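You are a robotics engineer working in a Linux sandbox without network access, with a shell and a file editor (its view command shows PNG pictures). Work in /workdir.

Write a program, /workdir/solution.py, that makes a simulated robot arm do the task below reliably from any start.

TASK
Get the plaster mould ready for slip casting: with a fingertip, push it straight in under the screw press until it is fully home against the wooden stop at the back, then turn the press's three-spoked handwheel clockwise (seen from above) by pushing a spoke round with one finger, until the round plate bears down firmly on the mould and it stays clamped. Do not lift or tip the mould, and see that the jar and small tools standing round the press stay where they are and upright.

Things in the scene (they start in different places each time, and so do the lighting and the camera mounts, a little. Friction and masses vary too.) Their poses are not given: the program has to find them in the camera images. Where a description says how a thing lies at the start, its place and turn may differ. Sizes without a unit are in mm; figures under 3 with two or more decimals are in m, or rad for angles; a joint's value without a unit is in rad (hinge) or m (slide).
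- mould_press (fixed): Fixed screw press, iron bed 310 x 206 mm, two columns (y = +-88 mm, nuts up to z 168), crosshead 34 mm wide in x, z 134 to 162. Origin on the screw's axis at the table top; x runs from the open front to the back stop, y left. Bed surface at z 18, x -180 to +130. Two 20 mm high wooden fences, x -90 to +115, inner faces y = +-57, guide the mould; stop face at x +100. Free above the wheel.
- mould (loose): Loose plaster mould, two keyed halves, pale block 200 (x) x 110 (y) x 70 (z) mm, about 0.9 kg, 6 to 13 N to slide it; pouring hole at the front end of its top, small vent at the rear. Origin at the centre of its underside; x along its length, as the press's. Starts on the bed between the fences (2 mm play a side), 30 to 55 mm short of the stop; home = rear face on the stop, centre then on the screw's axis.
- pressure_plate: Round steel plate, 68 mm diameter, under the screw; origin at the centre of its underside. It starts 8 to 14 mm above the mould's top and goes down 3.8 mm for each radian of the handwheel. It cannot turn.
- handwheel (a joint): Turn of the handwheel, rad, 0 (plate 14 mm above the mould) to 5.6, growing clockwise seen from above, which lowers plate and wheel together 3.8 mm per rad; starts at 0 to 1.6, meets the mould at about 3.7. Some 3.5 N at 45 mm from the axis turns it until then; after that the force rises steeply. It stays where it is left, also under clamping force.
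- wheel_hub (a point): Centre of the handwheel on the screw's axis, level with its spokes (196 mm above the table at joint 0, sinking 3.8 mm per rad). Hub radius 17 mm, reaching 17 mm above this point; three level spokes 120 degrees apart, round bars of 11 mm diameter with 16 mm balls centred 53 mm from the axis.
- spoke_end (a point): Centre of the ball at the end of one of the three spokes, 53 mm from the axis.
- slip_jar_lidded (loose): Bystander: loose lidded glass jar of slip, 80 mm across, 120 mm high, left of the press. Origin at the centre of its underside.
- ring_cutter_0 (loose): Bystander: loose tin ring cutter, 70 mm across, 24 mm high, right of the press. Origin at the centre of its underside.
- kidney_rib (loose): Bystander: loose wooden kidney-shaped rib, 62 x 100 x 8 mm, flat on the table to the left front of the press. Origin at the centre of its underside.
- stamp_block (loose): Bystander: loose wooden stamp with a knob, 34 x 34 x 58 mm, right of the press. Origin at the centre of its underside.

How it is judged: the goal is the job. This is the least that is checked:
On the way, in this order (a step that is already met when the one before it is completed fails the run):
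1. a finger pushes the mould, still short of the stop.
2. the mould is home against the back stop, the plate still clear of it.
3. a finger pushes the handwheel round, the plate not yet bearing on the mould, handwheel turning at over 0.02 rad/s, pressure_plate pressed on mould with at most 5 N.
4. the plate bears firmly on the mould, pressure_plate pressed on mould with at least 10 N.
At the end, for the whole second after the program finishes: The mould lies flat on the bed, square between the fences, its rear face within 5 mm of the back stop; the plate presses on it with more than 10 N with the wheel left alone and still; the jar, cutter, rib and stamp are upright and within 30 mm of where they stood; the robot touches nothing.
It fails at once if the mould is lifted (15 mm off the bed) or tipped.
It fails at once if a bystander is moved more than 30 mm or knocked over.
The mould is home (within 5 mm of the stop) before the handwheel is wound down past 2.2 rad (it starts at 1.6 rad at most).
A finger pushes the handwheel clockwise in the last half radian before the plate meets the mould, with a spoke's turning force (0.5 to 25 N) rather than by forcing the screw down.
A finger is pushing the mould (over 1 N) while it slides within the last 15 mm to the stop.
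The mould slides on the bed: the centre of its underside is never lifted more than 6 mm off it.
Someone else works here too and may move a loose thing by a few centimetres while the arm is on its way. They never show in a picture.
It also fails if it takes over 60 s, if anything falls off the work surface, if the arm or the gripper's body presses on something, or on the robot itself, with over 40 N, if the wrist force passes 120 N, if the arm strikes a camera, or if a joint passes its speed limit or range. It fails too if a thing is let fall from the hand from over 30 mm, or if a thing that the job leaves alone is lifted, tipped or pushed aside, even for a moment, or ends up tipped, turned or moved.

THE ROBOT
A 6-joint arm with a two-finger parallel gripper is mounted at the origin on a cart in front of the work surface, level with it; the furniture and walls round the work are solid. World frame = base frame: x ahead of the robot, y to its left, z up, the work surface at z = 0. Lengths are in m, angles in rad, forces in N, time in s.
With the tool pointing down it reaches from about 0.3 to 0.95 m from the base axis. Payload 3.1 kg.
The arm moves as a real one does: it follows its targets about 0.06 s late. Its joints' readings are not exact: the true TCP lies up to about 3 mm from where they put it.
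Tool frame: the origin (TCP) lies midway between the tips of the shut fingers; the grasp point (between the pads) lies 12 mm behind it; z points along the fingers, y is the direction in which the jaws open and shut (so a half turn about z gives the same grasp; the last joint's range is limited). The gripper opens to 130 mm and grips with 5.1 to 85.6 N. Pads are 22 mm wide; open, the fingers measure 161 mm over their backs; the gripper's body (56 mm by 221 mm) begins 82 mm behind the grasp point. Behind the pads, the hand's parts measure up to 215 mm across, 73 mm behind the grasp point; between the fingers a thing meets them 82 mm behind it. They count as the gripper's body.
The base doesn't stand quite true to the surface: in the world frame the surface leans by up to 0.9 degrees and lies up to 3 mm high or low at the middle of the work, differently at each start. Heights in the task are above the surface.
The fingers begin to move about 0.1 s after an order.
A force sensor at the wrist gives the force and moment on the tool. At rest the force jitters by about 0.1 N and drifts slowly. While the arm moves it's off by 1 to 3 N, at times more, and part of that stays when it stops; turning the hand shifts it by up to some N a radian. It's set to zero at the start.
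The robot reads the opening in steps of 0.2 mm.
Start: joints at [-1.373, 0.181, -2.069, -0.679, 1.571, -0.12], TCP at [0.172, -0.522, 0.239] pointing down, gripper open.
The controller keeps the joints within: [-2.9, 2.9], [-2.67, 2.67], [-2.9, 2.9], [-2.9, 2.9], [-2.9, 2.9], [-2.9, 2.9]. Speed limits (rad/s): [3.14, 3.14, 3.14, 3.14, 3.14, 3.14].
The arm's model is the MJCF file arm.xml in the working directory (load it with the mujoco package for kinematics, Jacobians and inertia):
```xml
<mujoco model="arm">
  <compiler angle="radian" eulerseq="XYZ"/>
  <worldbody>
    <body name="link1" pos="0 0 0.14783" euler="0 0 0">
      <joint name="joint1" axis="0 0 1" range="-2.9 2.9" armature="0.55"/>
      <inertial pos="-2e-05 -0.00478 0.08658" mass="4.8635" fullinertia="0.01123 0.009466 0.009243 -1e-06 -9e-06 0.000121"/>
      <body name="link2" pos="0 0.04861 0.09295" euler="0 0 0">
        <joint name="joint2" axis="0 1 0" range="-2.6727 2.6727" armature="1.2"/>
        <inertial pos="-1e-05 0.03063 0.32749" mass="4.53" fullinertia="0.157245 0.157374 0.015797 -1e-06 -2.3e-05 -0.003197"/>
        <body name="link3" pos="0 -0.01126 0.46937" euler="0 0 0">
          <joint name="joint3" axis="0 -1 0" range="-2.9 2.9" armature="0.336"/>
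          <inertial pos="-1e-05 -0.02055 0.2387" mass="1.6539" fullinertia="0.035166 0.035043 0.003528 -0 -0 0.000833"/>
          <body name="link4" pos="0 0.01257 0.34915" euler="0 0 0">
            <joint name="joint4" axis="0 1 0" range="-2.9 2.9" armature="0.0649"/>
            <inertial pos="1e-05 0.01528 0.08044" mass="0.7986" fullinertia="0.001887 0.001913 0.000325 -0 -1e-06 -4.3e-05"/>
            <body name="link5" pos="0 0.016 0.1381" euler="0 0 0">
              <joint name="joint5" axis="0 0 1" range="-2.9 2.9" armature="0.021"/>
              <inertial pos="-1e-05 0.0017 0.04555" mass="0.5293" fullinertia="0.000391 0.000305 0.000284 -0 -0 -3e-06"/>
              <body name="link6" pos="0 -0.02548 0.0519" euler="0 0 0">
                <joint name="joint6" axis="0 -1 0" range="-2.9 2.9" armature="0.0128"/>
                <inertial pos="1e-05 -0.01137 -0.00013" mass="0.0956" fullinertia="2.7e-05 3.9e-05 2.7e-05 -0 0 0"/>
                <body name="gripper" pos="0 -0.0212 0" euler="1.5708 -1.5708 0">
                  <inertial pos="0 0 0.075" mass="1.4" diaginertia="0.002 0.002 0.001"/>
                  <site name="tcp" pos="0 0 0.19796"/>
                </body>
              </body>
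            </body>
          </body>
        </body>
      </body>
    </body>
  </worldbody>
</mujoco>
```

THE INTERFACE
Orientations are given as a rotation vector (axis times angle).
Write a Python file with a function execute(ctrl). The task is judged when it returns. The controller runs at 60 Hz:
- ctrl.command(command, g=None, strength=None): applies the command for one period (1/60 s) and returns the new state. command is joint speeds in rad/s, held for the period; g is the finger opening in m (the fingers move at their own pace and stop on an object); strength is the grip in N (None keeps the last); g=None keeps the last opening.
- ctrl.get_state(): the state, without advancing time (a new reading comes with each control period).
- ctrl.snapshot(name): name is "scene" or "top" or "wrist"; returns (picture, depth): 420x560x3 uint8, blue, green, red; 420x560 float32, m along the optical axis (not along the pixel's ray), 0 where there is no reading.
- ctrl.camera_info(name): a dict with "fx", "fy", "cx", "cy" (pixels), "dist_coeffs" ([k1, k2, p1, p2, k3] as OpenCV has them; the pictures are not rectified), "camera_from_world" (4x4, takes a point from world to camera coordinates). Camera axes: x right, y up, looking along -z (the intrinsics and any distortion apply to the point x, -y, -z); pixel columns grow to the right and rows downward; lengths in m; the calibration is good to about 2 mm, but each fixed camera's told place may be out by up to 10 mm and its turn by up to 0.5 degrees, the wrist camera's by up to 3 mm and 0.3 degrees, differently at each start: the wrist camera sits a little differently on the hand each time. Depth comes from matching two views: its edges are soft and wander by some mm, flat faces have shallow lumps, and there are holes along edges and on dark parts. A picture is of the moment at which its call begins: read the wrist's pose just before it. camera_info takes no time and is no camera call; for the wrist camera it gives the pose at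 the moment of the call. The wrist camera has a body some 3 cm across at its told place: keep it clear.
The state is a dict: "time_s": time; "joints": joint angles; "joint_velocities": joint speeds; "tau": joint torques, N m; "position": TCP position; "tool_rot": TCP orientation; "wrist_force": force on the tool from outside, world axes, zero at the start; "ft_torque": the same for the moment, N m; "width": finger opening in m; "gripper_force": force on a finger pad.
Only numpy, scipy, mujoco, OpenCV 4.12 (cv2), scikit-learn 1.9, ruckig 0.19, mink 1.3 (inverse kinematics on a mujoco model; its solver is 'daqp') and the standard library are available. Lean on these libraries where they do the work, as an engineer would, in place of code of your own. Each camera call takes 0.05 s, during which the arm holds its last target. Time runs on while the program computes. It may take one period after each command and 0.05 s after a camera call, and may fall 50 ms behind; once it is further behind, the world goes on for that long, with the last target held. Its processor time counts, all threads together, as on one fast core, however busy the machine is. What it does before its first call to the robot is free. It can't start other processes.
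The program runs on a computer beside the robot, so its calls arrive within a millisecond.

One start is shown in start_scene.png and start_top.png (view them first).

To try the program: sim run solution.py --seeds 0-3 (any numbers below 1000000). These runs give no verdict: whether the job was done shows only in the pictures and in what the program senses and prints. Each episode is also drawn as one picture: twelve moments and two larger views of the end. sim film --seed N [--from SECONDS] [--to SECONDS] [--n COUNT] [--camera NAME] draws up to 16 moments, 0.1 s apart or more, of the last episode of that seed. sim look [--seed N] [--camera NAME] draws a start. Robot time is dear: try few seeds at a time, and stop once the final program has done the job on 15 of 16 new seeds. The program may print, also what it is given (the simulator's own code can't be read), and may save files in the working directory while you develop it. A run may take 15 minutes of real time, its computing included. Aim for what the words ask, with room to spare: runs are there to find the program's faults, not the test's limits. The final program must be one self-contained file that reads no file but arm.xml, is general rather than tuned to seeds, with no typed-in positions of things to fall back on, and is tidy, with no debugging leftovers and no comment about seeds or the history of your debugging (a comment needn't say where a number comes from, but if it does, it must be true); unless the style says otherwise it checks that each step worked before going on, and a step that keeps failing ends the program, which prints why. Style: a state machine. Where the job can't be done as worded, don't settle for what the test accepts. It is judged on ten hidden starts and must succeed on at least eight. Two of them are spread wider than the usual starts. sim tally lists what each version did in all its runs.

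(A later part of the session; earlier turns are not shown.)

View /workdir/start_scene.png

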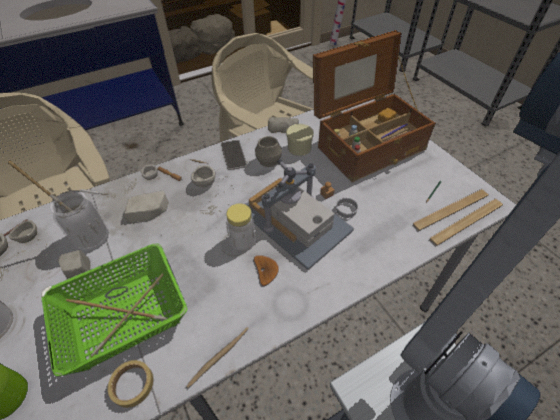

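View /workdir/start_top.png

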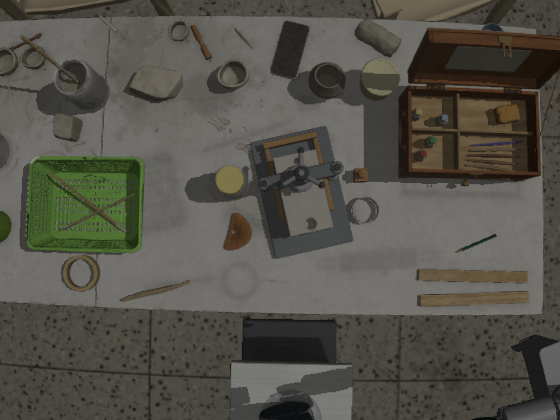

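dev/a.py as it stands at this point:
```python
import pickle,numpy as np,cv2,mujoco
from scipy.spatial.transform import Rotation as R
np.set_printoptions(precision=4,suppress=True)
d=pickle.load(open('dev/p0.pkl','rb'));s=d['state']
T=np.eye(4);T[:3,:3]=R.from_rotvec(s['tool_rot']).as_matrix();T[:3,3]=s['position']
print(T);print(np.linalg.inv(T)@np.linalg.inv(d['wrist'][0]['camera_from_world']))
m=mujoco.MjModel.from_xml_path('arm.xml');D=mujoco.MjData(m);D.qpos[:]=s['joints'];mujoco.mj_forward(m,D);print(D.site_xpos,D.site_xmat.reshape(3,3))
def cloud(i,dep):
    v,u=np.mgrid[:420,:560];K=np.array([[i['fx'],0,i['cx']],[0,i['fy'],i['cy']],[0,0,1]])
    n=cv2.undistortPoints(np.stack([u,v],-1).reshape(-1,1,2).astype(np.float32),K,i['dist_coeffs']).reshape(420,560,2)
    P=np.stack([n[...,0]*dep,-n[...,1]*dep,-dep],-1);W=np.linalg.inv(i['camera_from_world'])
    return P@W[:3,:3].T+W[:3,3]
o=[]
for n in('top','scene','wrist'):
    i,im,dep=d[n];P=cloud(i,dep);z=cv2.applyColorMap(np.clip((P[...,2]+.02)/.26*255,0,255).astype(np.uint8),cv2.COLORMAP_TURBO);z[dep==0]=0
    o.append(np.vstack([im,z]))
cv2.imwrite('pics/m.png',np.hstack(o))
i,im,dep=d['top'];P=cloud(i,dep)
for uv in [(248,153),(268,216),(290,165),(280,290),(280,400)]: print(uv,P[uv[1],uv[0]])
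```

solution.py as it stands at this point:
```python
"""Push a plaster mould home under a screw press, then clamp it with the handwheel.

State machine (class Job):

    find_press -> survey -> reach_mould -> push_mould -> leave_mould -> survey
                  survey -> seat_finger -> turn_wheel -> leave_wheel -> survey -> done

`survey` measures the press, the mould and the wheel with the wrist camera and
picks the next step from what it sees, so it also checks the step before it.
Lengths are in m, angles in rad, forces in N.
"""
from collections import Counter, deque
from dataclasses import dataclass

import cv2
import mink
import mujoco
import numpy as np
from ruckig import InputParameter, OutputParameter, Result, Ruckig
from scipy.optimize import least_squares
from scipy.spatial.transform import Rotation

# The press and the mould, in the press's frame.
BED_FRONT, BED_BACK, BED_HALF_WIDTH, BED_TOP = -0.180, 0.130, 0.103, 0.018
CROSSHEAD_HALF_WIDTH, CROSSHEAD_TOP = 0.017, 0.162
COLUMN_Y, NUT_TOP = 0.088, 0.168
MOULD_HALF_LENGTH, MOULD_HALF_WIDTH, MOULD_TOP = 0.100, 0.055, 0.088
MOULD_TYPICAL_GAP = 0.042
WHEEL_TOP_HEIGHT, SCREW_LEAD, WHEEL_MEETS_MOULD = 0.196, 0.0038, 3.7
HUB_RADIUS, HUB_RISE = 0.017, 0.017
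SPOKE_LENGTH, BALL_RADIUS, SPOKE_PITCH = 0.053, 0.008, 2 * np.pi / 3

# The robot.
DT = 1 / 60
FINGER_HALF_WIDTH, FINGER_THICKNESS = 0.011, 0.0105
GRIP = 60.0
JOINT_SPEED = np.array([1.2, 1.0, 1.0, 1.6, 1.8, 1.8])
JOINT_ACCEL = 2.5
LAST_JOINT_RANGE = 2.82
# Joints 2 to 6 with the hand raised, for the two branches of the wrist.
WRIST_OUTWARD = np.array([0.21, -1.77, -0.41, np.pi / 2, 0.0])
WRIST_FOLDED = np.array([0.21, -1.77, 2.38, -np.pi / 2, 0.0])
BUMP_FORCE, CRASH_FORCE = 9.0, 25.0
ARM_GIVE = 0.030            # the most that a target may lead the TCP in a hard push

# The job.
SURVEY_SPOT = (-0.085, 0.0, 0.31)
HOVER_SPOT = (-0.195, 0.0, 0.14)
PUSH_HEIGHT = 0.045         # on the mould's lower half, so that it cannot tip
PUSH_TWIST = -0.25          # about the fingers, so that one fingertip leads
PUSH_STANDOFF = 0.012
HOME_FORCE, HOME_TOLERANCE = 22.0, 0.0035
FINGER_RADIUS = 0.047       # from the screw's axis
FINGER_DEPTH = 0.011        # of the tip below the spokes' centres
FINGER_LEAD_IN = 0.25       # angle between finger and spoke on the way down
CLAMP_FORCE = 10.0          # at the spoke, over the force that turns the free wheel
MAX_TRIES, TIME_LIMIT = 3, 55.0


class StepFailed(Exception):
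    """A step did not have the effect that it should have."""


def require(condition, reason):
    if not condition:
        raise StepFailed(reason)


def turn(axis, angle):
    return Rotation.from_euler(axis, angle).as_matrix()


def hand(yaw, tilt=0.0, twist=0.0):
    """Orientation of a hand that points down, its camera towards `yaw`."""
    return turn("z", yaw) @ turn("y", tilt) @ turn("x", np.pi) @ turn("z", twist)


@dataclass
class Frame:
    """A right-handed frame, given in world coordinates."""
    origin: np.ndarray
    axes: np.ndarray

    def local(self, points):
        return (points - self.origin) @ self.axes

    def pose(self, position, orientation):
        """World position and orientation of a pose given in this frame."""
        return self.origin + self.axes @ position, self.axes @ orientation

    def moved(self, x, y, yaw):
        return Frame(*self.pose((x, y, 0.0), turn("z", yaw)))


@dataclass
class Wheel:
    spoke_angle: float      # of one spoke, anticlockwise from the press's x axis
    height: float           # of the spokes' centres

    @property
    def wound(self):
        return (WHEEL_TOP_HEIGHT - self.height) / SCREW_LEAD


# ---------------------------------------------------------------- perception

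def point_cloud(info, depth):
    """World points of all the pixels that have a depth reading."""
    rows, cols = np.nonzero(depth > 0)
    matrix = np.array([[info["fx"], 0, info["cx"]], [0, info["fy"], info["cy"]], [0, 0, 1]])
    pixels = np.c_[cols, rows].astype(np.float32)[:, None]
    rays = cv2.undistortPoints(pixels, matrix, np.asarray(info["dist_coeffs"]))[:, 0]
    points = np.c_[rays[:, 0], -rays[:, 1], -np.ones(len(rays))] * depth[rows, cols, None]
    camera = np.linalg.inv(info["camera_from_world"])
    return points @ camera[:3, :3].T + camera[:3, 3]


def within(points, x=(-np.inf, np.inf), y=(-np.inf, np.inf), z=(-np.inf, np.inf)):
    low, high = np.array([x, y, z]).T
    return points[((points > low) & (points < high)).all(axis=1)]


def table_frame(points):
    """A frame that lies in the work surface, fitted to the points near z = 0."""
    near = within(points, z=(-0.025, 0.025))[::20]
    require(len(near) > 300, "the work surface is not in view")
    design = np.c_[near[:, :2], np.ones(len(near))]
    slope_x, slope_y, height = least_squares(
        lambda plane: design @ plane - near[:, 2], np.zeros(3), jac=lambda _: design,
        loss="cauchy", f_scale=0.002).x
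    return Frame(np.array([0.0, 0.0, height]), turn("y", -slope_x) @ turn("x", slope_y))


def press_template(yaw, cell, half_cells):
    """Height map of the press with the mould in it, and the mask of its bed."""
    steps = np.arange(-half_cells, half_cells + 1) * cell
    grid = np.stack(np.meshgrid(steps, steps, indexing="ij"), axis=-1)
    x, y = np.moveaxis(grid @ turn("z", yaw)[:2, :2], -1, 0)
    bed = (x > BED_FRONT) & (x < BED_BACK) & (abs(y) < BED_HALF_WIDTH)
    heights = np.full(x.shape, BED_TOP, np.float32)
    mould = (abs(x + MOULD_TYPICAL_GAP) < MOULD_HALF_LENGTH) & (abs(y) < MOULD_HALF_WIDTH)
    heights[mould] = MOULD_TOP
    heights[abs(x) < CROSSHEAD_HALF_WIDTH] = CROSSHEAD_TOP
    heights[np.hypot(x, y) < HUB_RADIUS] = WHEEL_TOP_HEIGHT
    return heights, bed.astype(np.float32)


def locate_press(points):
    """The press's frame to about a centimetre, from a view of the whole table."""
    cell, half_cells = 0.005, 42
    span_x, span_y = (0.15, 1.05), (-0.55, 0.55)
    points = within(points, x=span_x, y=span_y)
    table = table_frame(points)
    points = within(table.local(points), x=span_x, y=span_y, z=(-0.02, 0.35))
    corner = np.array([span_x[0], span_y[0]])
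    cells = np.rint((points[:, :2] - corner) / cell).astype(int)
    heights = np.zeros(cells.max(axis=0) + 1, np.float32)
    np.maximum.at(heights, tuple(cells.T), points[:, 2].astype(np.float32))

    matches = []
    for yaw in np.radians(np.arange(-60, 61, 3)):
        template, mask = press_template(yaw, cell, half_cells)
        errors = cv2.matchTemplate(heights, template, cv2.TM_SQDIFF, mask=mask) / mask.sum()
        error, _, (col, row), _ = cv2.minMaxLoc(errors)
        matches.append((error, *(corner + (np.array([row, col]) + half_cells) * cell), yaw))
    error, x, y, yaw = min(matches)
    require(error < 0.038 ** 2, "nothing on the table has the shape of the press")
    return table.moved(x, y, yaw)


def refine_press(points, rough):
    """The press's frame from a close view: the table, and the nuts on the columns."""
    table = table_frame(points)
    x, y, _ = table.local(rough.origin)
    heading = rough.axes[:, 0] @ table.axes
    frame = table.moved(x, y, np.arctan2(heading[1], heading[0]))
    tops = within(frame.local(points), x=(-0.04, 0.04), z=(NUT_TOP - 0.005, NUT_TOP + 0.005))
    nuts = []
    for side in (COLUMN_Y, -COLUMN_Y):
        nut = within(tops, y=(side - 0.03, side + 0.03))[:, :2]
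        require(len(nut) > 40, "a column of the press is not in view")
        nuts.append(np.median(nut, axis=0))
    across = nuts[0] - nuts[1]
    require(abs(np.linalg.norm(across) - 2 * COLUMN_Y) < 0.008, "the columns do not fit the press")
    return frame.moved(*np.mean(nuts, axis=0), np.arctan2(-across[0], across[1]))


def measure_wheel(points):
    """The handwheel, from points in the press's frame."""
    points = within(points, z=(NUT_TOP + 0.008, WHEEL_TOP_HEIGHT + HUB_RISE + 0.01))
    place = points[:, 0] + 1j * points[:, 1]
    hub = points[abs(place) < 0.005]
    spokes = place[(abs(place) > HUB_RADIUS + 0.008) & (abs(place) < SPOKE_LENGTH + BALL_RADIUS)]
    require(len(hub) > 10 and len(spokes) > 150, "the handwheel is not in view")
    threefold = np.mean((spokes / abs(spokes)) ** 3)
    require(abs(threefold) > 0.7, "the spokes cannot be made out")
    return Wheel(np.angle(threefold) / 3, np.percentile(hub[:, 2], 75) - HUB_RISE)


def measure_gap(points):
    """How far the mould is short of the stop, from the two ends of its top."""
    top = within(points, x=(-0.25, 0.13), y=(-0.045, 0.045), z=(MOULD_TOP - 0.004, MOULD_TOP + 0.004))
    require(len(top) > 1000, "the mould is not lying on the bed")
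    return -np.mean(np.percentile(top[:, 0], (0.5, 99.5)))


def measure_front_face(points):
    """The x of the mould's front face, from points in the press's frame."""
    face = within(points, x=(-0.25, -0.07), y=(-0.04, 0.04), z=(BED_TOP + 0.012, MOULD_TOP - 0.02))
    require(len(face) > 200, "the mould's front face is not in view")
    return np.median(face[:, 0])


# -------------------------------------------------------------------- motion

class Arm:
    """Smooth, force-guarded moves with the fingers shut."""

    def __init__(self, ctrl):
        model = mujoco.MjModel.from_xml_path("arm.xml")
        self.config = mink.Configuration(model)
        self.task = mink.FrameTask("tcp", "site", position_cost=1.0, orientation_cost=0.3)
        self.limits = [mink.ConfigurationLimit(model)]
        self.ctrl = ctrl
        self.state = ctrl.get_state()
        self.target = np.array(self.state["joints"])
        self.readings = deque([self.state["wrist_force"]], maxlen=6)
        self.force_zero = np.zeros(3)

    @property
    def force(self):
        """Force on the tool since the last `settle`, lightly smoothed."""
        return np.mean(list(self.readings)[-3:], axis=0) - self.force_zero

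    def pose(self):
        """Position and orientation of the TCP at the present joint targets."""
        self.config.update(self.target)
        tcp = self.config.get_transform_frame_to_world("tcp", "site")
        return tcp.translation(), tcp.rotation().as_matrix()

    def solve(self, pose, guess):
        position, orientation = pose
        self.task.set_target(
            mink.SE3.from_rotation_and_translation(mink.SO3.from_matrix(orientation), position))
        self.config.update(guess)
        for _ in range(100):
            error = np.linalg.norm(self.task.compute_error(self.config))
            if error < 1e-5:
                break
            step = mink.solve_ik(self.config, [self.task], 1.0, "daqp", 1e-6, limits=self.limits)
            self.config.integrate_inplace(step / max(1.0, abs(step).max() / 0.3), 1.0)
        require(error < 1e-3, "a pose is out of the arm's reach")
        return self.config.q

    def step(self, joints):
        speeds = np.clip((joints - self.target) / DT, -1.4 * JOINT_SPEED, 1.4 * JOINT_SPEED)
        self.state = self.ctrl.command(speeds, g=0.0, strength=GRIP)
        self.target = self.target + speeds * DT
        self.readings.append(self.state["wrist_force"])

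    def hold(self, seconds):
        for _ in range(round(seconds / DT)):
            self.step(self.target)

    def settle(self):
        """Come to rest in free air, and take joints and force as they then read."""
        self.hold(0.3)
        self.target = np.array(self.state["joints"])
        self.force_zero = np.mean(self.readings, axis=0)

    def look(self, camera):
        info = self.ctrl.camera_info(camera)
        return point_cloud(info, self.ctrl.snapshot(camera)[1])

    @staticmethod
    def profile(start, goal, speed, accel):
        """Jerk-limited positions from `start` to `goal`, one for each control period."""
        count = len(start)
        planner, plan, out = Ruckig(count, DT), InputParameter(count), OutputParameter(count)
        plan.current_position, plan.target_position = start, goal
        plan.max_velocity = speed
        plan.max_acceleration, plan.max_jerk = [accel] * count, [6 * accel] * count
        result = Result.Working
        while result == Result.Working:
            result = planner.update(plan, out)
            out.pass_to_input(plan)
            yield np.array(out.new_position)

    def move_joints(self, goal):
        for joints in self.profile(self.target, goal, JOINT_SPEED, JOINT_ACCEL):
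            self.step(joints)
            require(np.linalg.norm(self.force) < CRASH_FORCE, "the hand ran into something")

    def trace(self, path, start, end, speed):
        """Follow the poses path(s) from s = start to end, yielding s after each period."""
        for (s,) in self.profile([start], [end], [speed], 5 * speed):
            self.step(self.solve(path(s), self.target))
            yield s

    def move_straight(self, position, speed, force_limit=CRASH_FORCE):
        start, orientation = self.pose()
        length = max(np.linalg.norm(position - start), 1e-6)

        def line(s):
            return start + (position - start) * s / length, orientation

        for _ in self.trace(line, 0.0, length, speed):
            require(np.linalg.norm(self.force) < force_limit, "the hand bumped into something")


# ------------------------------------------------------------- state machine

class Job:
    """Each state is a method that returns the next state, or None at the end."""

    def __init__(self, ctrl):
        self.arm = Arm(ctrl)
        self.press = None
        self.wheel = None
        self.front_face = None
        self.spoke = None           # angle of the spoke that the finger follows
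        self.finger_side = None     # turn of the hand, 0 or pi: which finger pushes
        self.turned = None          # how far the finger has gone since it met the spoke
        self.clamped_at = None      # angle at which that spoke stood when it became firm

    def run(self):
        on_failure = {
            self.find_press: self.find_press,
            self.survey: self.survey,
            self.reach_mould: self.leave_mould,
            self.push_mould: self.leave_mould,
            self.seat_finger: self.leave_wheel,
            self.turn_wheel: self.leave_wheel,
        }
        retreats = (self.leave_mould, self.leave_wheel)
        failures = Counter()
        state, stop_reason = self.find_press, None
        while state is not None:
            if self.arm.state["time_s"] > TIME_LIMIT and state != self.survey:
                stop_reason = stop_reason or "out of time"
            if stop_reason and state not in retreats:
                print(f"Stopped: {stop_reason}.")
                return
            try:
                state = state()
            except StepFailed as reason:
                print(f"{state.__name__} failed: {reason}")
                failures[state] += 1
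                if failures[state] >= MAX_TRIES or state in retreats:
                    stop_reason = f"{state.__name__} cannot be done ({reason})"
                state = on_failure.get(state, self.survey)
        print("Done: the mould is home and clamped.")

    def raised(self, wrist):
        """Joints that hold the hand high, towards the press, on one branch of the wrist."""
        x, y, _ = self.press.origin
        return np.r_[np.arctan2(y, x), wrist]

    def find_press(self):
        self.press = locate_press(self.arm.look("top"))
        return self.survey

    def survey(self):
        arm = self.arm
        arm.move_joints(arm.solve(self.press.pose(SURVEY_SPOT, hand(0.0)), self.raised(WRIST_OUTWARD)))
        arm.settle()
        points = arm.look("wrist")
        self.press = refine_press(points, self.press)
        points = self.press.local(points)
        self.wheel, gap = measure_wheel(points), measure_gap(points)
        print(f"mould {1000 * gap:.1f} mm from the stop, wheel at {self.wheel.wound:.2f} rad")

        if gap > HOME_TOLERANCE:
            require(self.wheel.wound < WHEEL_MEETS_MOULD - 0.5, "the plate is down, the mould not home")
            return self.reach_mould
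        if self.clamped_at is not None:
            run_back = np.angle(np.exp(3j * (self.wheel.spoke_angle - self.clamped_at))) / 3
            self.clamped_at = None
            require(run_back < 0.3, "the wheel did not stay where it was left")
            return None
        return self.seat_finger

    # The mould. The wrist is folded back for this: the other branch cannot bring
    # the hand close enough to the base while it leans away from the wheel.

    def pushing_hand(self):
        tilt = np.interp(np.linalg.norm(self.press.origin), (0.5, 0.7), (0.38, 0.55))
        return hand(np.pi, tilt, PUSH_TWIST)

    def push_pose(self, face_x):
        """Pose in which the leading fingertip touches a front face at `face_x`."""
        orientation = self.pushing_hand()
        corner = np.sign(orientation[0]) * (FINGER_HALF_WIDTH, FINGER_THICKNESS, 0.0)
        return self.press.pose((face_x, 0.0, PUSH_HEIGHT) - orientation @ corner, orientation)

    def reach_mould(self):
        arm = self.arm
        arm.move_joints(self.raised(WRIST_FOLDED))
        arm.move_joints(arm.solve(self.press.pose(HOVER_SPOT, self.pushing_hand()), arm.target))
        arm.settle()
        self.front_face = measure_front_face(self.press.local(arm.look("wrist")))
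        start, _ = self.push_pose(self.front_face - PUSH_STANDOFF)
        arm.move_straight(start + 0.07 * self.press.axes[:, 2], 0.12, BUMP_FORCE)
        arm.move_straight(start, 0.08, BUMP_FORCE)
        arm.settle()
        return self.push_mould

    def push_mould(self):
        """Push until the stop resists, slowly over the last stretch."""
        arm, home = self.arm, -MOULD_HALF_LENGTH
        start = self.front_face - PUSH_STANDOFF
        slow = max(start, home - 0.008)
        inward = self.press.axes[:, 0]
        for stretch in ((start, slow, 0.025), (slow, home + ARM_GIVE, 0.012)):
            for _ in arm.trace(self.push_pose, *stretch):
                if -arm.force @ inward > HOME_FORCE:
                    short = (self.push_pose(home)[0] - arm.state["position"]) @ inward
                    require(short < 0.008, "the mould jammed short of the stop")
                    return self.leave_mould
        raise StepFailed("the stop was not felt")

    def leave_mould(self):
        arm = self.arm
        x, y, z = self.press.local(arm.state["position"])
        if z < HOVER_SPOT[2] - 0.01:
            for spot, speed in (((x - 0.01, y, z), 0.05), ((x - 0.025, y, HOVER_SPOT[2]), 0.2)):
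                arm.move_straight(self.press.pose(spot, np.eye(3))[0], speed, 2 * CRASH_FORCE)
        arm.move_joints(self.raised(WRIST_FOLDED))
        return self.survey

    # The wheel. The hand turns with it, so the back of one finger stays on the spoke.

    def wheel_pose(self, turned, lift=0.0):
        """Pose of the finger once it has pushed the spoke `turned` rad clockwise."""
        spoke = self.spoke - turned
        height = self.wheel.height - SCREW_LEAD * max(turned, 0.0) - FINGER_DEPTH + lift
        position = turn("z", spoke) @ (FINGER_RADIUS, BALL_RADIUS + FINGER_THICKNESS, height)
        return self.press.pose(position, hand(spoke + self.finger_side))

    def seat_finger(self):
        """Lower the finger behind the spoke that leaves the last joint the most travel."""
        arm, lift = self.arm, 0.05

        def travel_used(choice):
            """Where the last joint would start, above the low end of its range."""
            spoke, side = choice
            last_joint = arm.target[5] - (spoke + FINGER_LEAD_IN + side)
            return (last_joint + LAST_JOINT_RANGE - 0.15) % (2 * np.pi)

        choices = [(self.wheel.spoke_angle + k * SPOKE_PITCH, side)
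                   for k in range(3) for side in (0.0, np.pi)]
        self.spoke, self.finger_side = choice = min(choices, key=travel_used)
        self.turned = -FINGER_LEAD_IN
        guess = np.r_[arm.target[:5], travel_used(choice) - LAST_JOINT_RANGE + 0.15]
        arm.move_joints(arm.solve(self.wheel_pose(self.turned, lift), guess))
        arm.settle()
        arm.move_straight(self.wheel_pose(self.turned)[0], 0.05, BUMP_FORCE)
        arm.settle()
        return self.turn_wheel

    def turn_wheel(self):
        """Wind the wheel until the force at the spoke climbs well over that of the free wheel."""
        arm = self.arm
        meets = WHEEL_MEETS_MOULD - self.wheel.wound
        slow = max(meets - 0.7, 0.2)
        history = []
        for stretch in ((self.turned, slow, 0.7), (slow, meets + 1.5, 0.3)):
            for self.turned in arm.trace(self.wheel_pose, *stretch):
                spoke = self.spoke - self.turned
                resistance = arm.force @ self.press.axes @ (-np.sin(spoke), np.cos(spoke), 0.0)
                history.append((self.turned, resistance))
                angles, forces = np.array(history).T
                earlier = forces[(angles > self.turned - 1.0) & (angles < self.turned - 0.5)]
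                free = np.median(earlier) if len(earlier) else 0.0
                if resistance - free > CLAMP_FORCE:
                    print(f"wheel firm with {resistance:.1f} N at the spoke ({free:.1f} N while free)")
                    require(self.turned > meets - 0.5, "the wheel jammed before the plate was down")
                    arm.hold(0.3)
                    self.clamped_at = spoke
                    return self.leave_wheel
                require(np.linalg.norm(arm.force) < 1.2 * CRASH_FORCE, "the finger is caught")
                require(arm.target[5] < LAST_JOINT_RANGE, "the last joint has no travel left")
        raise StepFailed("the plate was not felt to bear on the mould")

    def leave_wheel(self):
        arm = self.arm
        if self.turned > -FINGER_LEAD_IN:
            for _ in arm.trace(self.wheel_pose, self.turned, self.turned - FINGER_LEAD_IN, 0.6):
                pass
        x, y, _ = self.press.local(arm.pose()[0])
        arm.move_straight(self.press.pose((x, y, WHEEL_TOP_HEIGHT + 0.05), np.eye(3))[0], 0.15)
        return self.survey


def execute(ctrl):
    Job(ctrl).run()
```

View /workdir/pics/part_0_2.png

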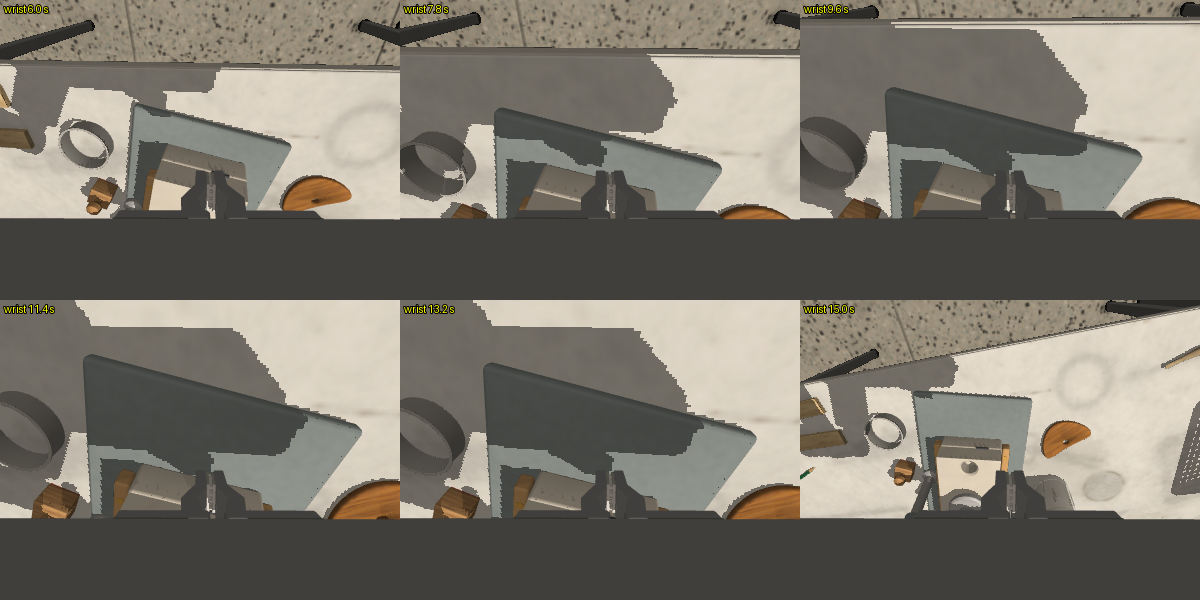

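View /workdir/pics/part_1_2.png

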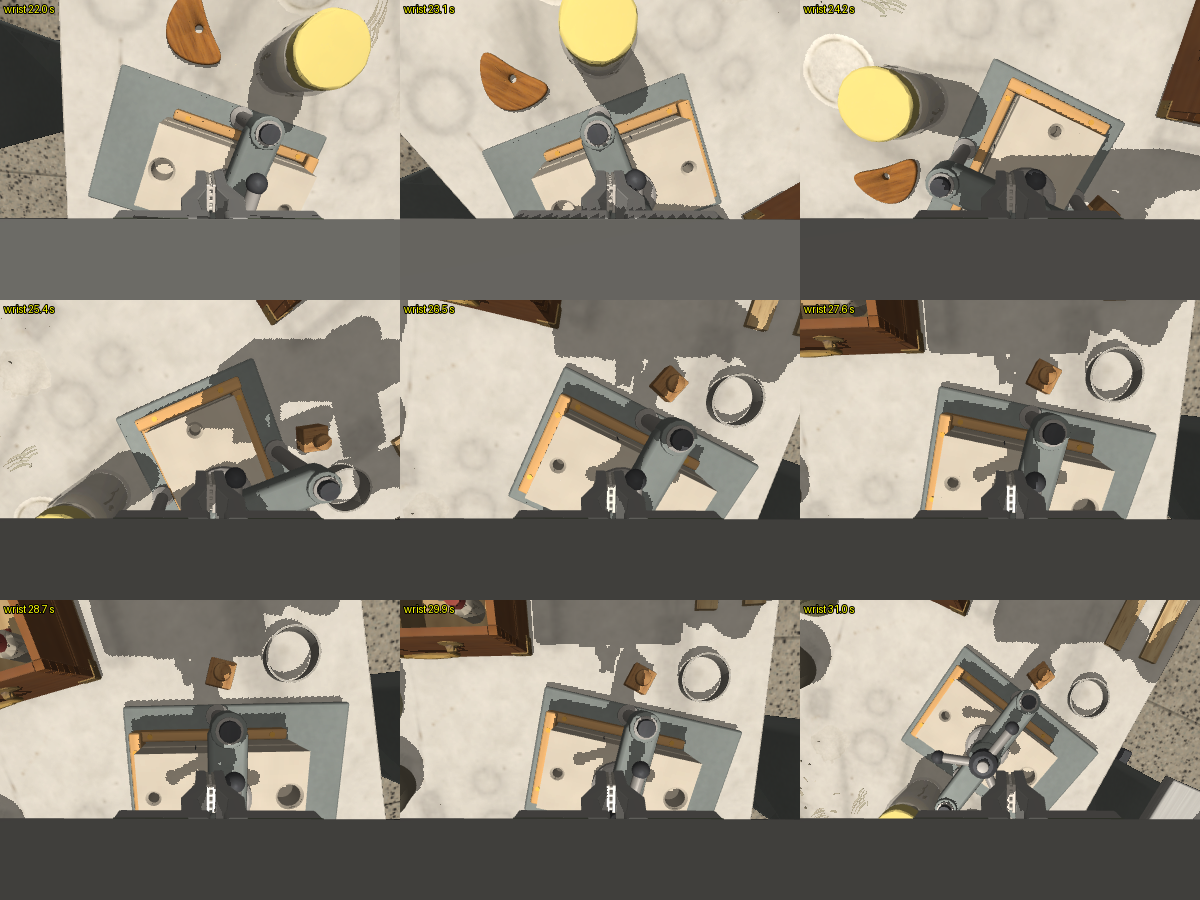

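```bash
cd /workdir; python - <<'E'
s=open('solution.py').read()
s=s.replace("""        self.front_face = None
        self.spoke""","""        self.front_face = None
        self.pushed = False         # the stop was felt; not yet checked by sight
        self.spoke""")
s=s.replace("""        if gap > HOME_TOLERANCE:
""","""        pushed, self.pushed = self.pushed, False
        if gap > HOME_TOLERANCE:
            require(not pushed, "the mould is not home after the push")
""")
s=s.replace("""short of the stop")
                    return self.leave_mould""","""short of the stop")
                    self.pushed = True
                    return self.leave_mould""")
s=s.replace("PUSH_TWIST = -0.25          #","PUSH_TWIST = -0.25          #")
open('solution.py','w').write(s)
E
sed -n 33,58p solution.py
cat > dev/k.py <<'E'
import sys,itertools;sys.path.insert(0,'.')
from solution import *
np.set_printoptions(precision=2,suppress=True,linewidth=150)
class C:
    def get_state(s): return dict(joints=np.zeros(6),wrist_force=np.zeros(3))
j=Job(C());a=j.arm
for x,y,yaw in itertools.product((.45,.58,.74),(-.18,0,.2),(-.45,.45)):
    j.press=Frame(np.array([x,y,0]),turn('z',yaw))
    try:
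        qs=a.solve(j.press.pose(SURVEY_SPOT,hand(0)),j.raised(WRIST_OUTWARD))
        Q=[a.solve(j.press.pose(HOVER_SPOT,j.pushing_hand()),j.raised(WRIST_FOLDED))];rc=9
        for f in(-.175,-.1,-.07):
            Q.append(a.solve(j.push_pose(f),Q[-1]));p,R=j.push_pose(f);rc=min(rc,np.hypot(*(p+R@[.067,0,-.178])[:2]),np.hypot(*(p+R@[0,0,-.245])[:2]))
        m6=-9;m3=0
        for ph in np.linspace(0,1.04,9):
            j.wheel=Wheel(ph,.196);a.target=qs
            a.move_joints=lambda q:setattr(a,'target',q);a.settle=lambda:0;a.move_straight=lambda *k:0
            j.seat_finger();q=a.target;lo=q[5]
            for t in np.linspace(-.25,3.85,20): q=a.solve(j.wheel_pose(t),q);m6=max(m6,q[5]);lo=min(lo,q[5]);m3=min(m3,q[2])
            assert lo>-2.88,lo
        print(x,y,yaw,'q4 %.2f rmin %.3f q6max %.2f q3 %.2f'%(np.array(Q)[:,3].max(),rc,m6,m3))
    except (StepFailed,AssertionError) as e: print(x,y,yaw,'FAIL',e)
E
python dev/k.py
```

```text
# The robot.
DT = 1 / 60
FINGER_HALF_WIDTH, FINGER_THICKNESS = 0.011, 0.0105
GRIP = 60.0
JOINT_SPEED = np.array([1.2, 1.0, 1.0, 1.6, 1.8, 1.8])
JOINT_ACCEL = 2.5
LAST_JOINT_RANGE = 2.82
# Joints 2 to 6 with the hand raised, for the two branches of the wrist.
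WRIST_OUTWARD = np.array([0.21, -1.77, -0.41, np.pi / 2, 0.0])
WRIST_FOLDED = np.array([0.21, -1.77, 2.38, -np.pi / 2, 0.0])
BUMP_FORCE, CRASH_FORCE = 9.0, 25.0
ARM_GIVE = 0.030            # the most that a target may lead the TCP in a hard push

# The job.
SURVEY_SPOT = (-0.085, 0.0, 0.31)
HOVER_SPOT = (-0.195, 0.0, 0.14)
PUSH_HEIGHT = 0.045         # on the mould's lower half, so that it cannot tip
PUSH_TWIST = -0.25          # about the fingers, so that one fingertip leads
PUSH_STANDOFF = 0.012
HOME_FORCE, HOME_TOLERANCE = 22.0, 0.0035
FINGER_RADIUS = 0.047       # from the screw's axis
FINGER_DEPTH = 0.011        # of the tip below the spokes' centres
FINGER_LEAD_IN = 0.25       # angle between finger and spoke on the way down
CLAMP_FORCE = 10.0          # at the spoke, over the force that turns the free wheel
MAX_TRIES, TIME_LIMIT = 3, 55.0

0.45 -0.18 -0.45 q4 1.95 rmin 0.172 q6max 2.56 q3 -2.45
0.45 -0.18 0.45 q4 2.39 rmin 0.354 q6max 2.53 q3 -2.45
0.45 0 -0.45 q4 2.02 rmin 0.208 q6max 2.43 q3 -2.53
0.45 0 0.45 q4 2.11 rmin 0.224 q6max 2.51 q3 -2.53
0.45 0.2 -0.45 q4 2.35 rmin 0.367 q6max 2.13 q3 -2.44
0.45 0.2 0.45 q4 1.96 rmin 0.180 q6max 2.59 q3 -2.43
0.58 -0.18 -0.45 q4 1.99 rmin 0.287 q6max 2.52 q3 -2.15
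0.58 -0.18 0.45 q4 2.46 rmin 0.432 q6max 2.39 q3 -2.15
0.58 0 -0.45 q4 2.10 rmin 0.315 q6max 2.44 q3 -2.21
0.58 0 0.45 q4 2.18 rmin 0.329 q6max 2.43 q3 -2.22
0.58 0.2 -0.45 q4 2.40 rmin 0.437 q6max 2.22 q3 -2.13
0.58 0.2 0.45 q4 2.01 rmin 0.295 q6max 2.52 q3 -2.13
0.74 -0.18 -0.45 q4 2.18 rmin 0.437 q6max 2.47 q3 -1.70
0.74 -0.18 0.45 q4 2.63 rmin 0.550 q6max 2.50 q3 -1.70
0.74 0 -0.45 q4 2.24 rmin 0.456 q6max 2.44 q3 -1.76
0.74 0 0.45 q4 2.31 rmin 0.469 q6max 2.47 q3 -1.77
0.74 0.2 -0.45 q4 2.64 rmin 0.550 q6max 2.45 q3 -1.68
0.74 0.2 0.45 q4 2.20 rmin 0.445 q6max 2.46 q3 -1.68
```

```bash
cd /workdir; sim run solution.py --seeds 1000-1007
```

```text
seed 1000: ran (33.46 s, 0.23 s of it while the program computed)
  peaks (forces smoothed over 0.04 s; joint_speed as a share of its limit): {'wrist_N': 25.27, 'joint_speed': 0.63}
  printed:
    mould 40.8 mm from the stop, wheel at 0.79 rad
    mould -0.6 mm from the stop, wheel at 0.79 rad
    wheel firm with 13.0 N at the spoke (2.3 N while free)
    mould -0.4 mm from the stop, wheel at 3.58 rad
    Done: the mould is home and clamped.
seed 1001: ran (35.63 s, 0.12 s of it while the program computed)
  peaks (forces smoothed over 0.04 s; joint_speed as a share of its limit): {'wrist_N': 26.63, 'joint_speed': 0.63}
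  printed:
    mould 51.7 mm from the stop, wheel at 0.36 rad
    mould -0.7 mm from the stop, wheel at 0.33 rad
    wheel firm with 14.1 N at the spoke (2.9 N while free)
    mould -0.9 mm from the stop, wheel at 3.72 rad
    Done: the mould is home and clamped.
seed 1002: ran (32.09 s, 0.11 s of it while the program computed)
  peaks (forces smoothed over 0.04 s; joint_speed as a share of its limit): {'wrist_N': 26.7, 'joint_speed': 0.64}
  printed:
    mould 46.2 mm from the stop, wheel at 0.90 rad
    mould 0.2 mm from the stop, wheel at 0.94 rad
    wheel firm with 12.3 N at the spoke (2.2 N while free)
    mould 0.2 mm from the stop, wheel at 3.34 rad
    Done: the mould is home and clamped.
seed 1003: ran (32.36 s, 0.19 s of it while the program computed)
  peaks (forces smoothed over 0.04 s; joint_speed as a share of its limit): {'wrist_N': 26.17, 'joint_speed': 0.63}
  printed:
    mould 35.3 mm from the stop, wheel at 1.40 rad
    mould 0.4 mm from the stop, wheel at 1.47 rad
    wheel firm with 12.6 N at the spoke (2.6 N while free)
    mould -0.2 mm from the stop, wheel at 3.55 rad
    Done: the mould is home and clamped.
seed 1004: ran (33.73 s, 0.25 s of it while the program computed)
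  peaks (forces smoothed over 0.04 s; joint_speed as a share of its limit): {'wrist_N': 25.83, 'joint_speed': 0.63}
  printed:
    mould 38.7 mm from the stop, wheel at 0.16 rad
    mould -0.4 mm from the stop, wheel at 0.12 rad
    wheel firm with 13.8 N at the spoke (2.7 N while free)
    mould -0.7 mm from the stop, wheel at 3.37 rad
    Done: the mould is home and clamped.
seed 1005: ran (33.04 s, 0.19 s of it while the program computed)
  peaks (forces smoothed over 0.04 s; joint_speed as a share of its limit): {'wrist_N': 26.51, 'joint_speed': 0.63}
  printed:
    mould 33.3 mm from the stop, wheel at 1.23 rad
    mould -0.8 mm from the stop, wheel at 1.30 rad
    wheel firm with 14.5 N at the spoke (3.4 N while free)
    mould -0.3 mm from the stop, wheel at 3.76 rad
    Done: the mould is home and clamped.
seed 1006: ran (32.57 s, 0.17 s of it while the program computed)
  peaks (forces smoothed over 0.04 s; joint_speed as a share of its limit): {'wrist_N': 26.72, 'joint_speed': 0.64}
  printed:
    mould 34.5 mm from the stop, wheel at 0.96 rad
    mould -0.5 mm from the stop, wheel at 0.98 rad
    wheel firm with 15.1 N at the spoke (4.0 N while free)
    mould -0.4 mm from the stop, wheel at 3.65 rad
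    Done: the mould is home and clamped.
seed 1007: ran (33.42 s, 0.13 s of it while the program computed)
  peaks (forces smoothed over 0.04 s; joint_speed as a share of its limit): {'wrist_N': 25.99, 'joint_speed': 0.63}
  printed:
    mould 40.0 mm from the stop, wheel at 0.22 rad
    mould 0.2 mm from the stop, wheel at 0.23 rad
    wheel firm with 13.4 N at the spoke (2.2 N while free)
    mould -0.4 mm from the stop, wheel at 3.40 rad
    Done: the mould is home and clamped.
seed 1000 drawn, picture: /workdir/pics/film_16_1000.png
seed 1001 drawn, picture: /workdir/pics/film_16_1001.png
seed 1002 drawn, picture: /workdir/pics/film_16_1002.png
seed 1003 drawn, picture: /workdir/pics/film_16_1003.png
seed 1004 drawn, picture: /workdir/pics/film_16_1004.png
seed 1005 drawn, picture: /workdir/pics/film_16_1005.png
seed 1006 drawn, picture: /workdir/pics/film_16_1006.png
seed 1007 drawn, picture: /workdir/pics/film_16_1007.png
8 run
```

```bash
cd /workdir; cat > dev/mont.py <<'E'
import sys,glob,cv2,numpy as np
o=[]
for s in range(int(sys.argv[1]),int(sys.argv[1])+8):
    I=cv2.imread(glob.glob(f'pics/film_*_{s}.png')[0])
    c=lambda r,k:cv2.resize(I[r*225+60:r*225+195,k*300+80:k*300+240],(320,270),interpolation=cv2.INTER_CUBIC)
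    t=np.hstack([c(0,0),c(3-1,3),cv2.resize(I[675:1000,50:550],(415,270))]);cv2.putText(t,str(s),(5,20),0,.7,(0,255,255),2);o.append(t)
cv2.imwrite('pics/m.png',np.hstack([np.vstack(o[:4]),np.vstack(o[4:])]))
E
python dev/mont.py 1000
```

View /workdir/pics/m.png

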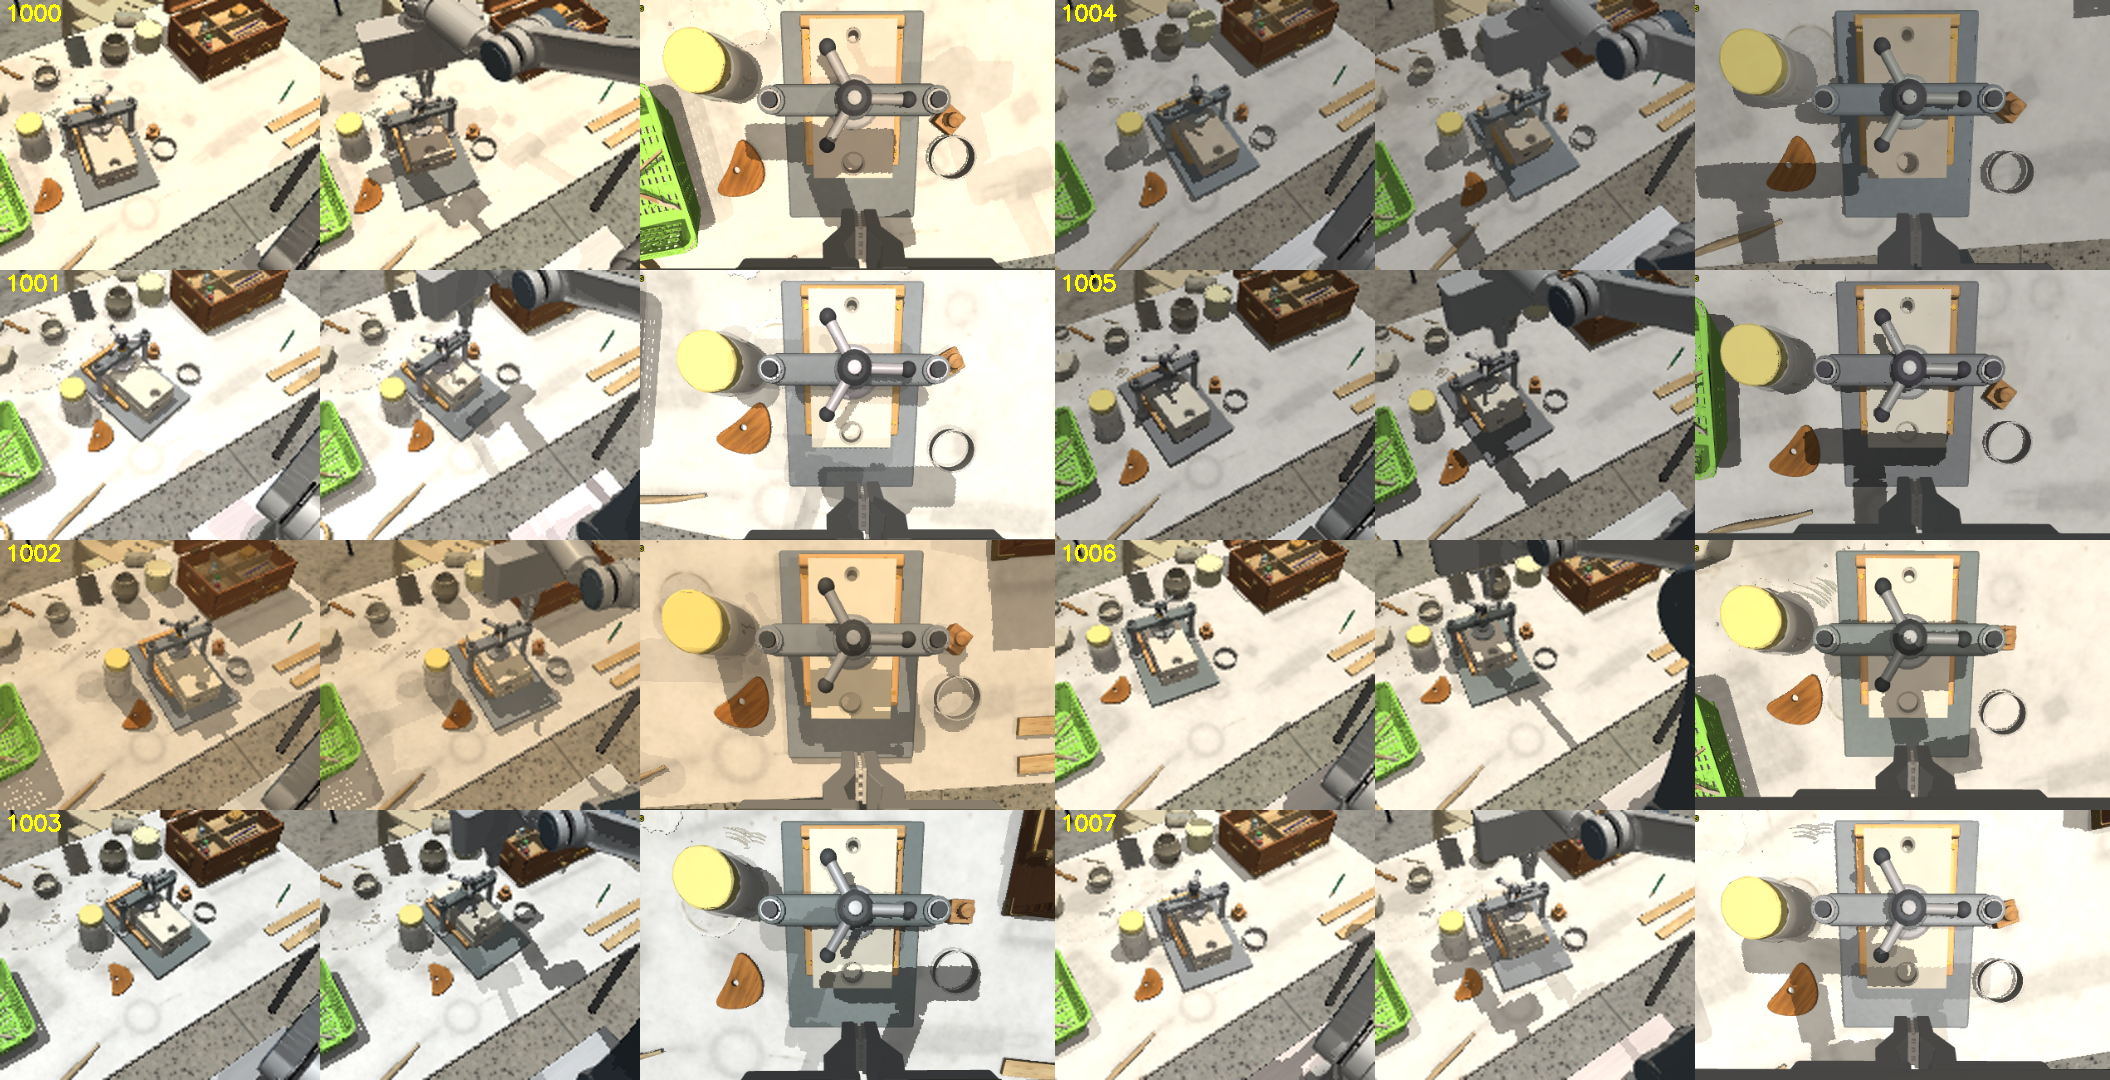

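```bash
cd /workdir; sim run solution.py --seeds 1008-1015 | grep -v drawn; python dev/mont.py 1008; sim tally solution.py
```

View /workdir/pics/m.png

```text
seed 1008: ran (34.22 s, 0.13 s of it while the program computed)
  peaks (forces smoothed over 0.04 s; joint_speed as a share of its limit): {'wrist_N': 26.21, 'joint_speed': 0.63}
  printed:
    mould 29.9 mm from the stop, wheel at 0.17 rad
    mould 0.0 mm from the stop, wheel at 0.21 rad
    wheel firm with 14.2 N at the spoke (3.6 N while free)
    mould -0.2 mm from the stop, wheel at 3.49 rad
    Done: the mould is home and clamped.
seed 1009: ran (34.55 s, 0.18 s of it while the program computed)
  peaks (forces smoothed over 0.04 s; joint_speed as a share of its limit): {'wrist_N': 26.67, 'joint_speed': 0.64}
  printed:
    mould 34.0 mm from the stop, wheel at -0.19 rad
    mould -0.4 mm from the stop, wheel at -0.10 rad
    wheel firm with 14.9 N at the spoke (3.2 N while free)
    mould -0.3 mm from the stop, wheel at 3.52 rad
    Done: the mould is home and clamped.
seed 1010: ran (34.8 s, 0.15 s of it while the program computed)
  peaks (forces smoothed over 0.04 s; joint_speed as a share of its limit): {'wrist_N': 26.15, 'joint_speed': 0.63}
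  printed:
    mould 33.3 mm from the stop, wheel at -0.13 rad
    mould -0.4 mm from the stop, wheel at -0.10 rad
    wheel firm with 14.2 N at the spoke (3.2 N while free)
    mould -0.6 mm from the stop, wheel at 3.44 rad
    Done: the mould is home and clamped.
seed 1011: ran (32.86 s, 0.14 s of it while the program computed)
  peaks (forces smoothed over 0.04 s; joint_speed as a share of its limit): {'wrist_N': 26.6, 'joint_speed': 0.63}
  printed:
    mould 50.3 mm from the stop, wheel at 1.81 rad
    mould -0.0 mm from the stop, wheel at 1.78 rad
    wheel firm with 13.5 N at the spoke (3.2 N while free)
    mould -0.3 mm from the stop, wheel at 3.90 rad
    Done: the mould is home and clamped.
seed 1012: ran (32.09 s, 0.11 s of it while the program computed)
  peaks (forces smoothed over 0.04 s; joint_speed as a share of its limit): {'wrist_N': 25.94, 'joint_speed': 0.63}
  printed:
    mould 41.8 mm from the stop, wheel at 1.40 rad
    mould -0.2 mm from the stop, wheel at 1.41 rad
    wheel firm with 12.7 N at the spoke (2.5 N while free)
    mould 0.2 mm from the stop, wheel at 3.53 rad
    Done: the mould is home and clamped.
seed 1013: ran (32.7 s, 0.27 s of it while the program computed)
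  peaks (forces smoothed over 0.04 s; joint_speed as a share of its limit): {'wrist_N': 26.44, 'joint_speed': 0.63}
  printed:
    mould 36.8 mm from the stop, wheel at 1.19 rad
    mould -0.1 mm from the stop, wheel at 1.22 rad
    wheel firm with 13.0 N at the spoke (2.4 N while free)
    mould -0.8 mm from the stop, wheel at 3.71 rad
    Done: the mould is home and clamped.
seed 1014: ran (33.21 s, 0.21 s of it while the program computed)
  peaks (forces smoothed over 0.04 s; joint_speed as a share of its limit): {'wrist_N': 25.74, 'joint_speed': 0.63}
  printed:
    mould 41.3 mm from the stop, wheel at 0.49 rad
    mould 0.2 mm from the stop, wheel at 0.50 rad
    wheel firm with 14.6 N at the spoke (4.0 N while free)
    mould 0.3 mm from the stop, wheel at 3.32 rad
    Done: the mould is home and clamped.
seed 1015: ran (34.34 s, 0.14 s of it while the program computed)
  peaks (forces smoothed over 0.04 s; joint_speed as a share of its limit): {'wrist_N': 27.11, 'joint_speed': 0.64}
  printed:
    mould 54.0 mm from the stop, wheel at 0.39 rad
    mould 0.0 mm from the stop, wheel at 0.38 rad
    wheel firm with 13.7 N at the spoke (2.9 N while free)
    mould 0.2 mm from the stop, wheel at 3.53 rad
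    Done: the mould is home and clamped.
8 run
version 1, dev/probe0.py: 1 runs, on seeds 1; peak wrist force 0 N, highest fall 0 mm, largest shift of a thing to be left alone 0 mm
version 2, dev/probe1.py: 2 runs, on seeds 1,3; peak wrist force 4 N, highest fall 0 mm, largest shift of a thing to be left alone 0 mm
version 3, dev/logged.py: 1 runs, on seeds 3; peak wrist force 25 N, highest fall 0 mm, largest shift of a thing to be left alone 0 mm
version 4, dev/pull.py: 1 runs, on seeds 1; peak wrist force 28 N, highest fall 0 mm, largest shift of a thing to be left alone 0 mm
version 5, dev/logged.py: 3 runs, on seeds 1-2,15; peak wrist force 27 N, highest fall 0 mm, largest shift of a thing to be left alone 0 mm
version 6, solution.py as it stands: 16 runs, on seeds 1000-1015; peak wrist force 27 N, highest fall 0 mm, largest shift of a thing to be left alone 0 mm
```

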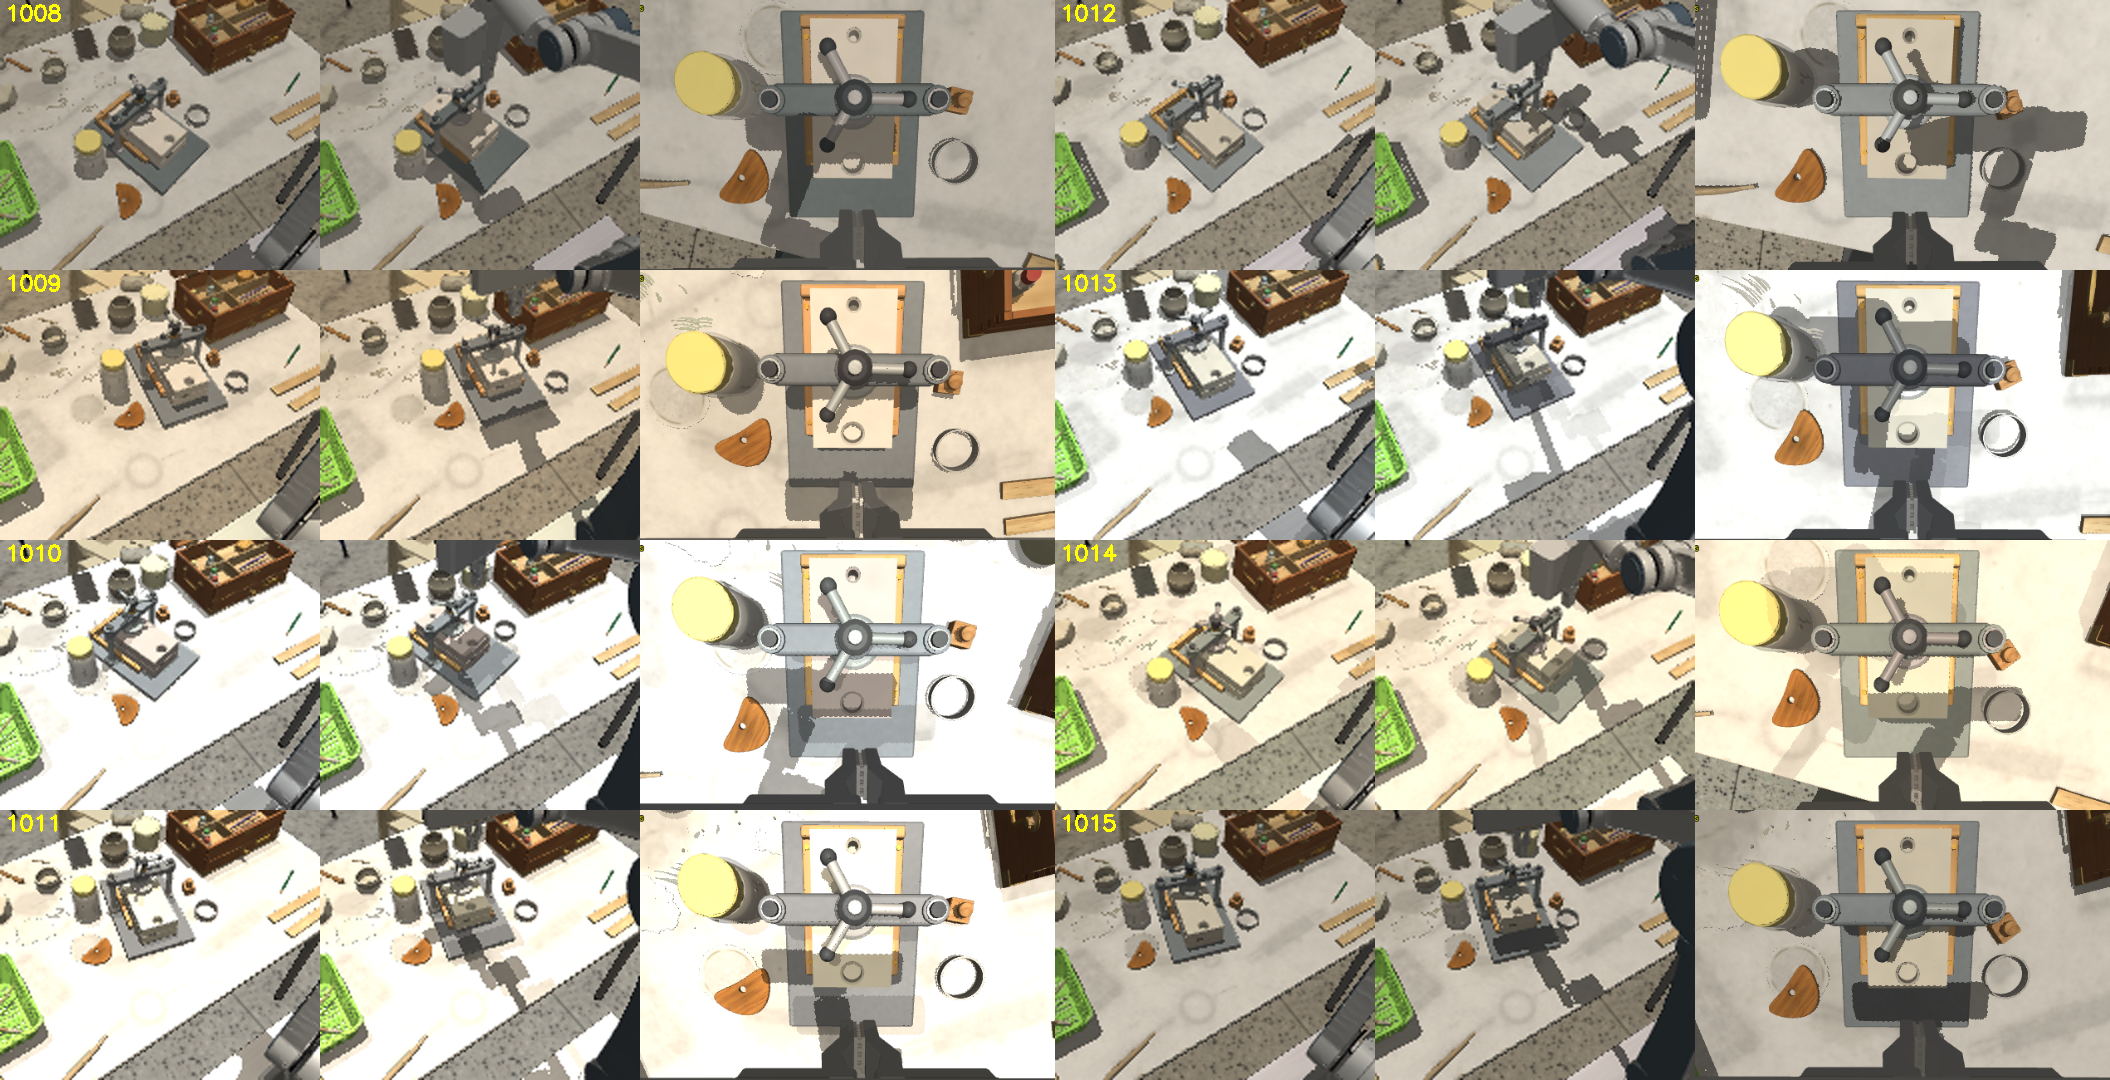

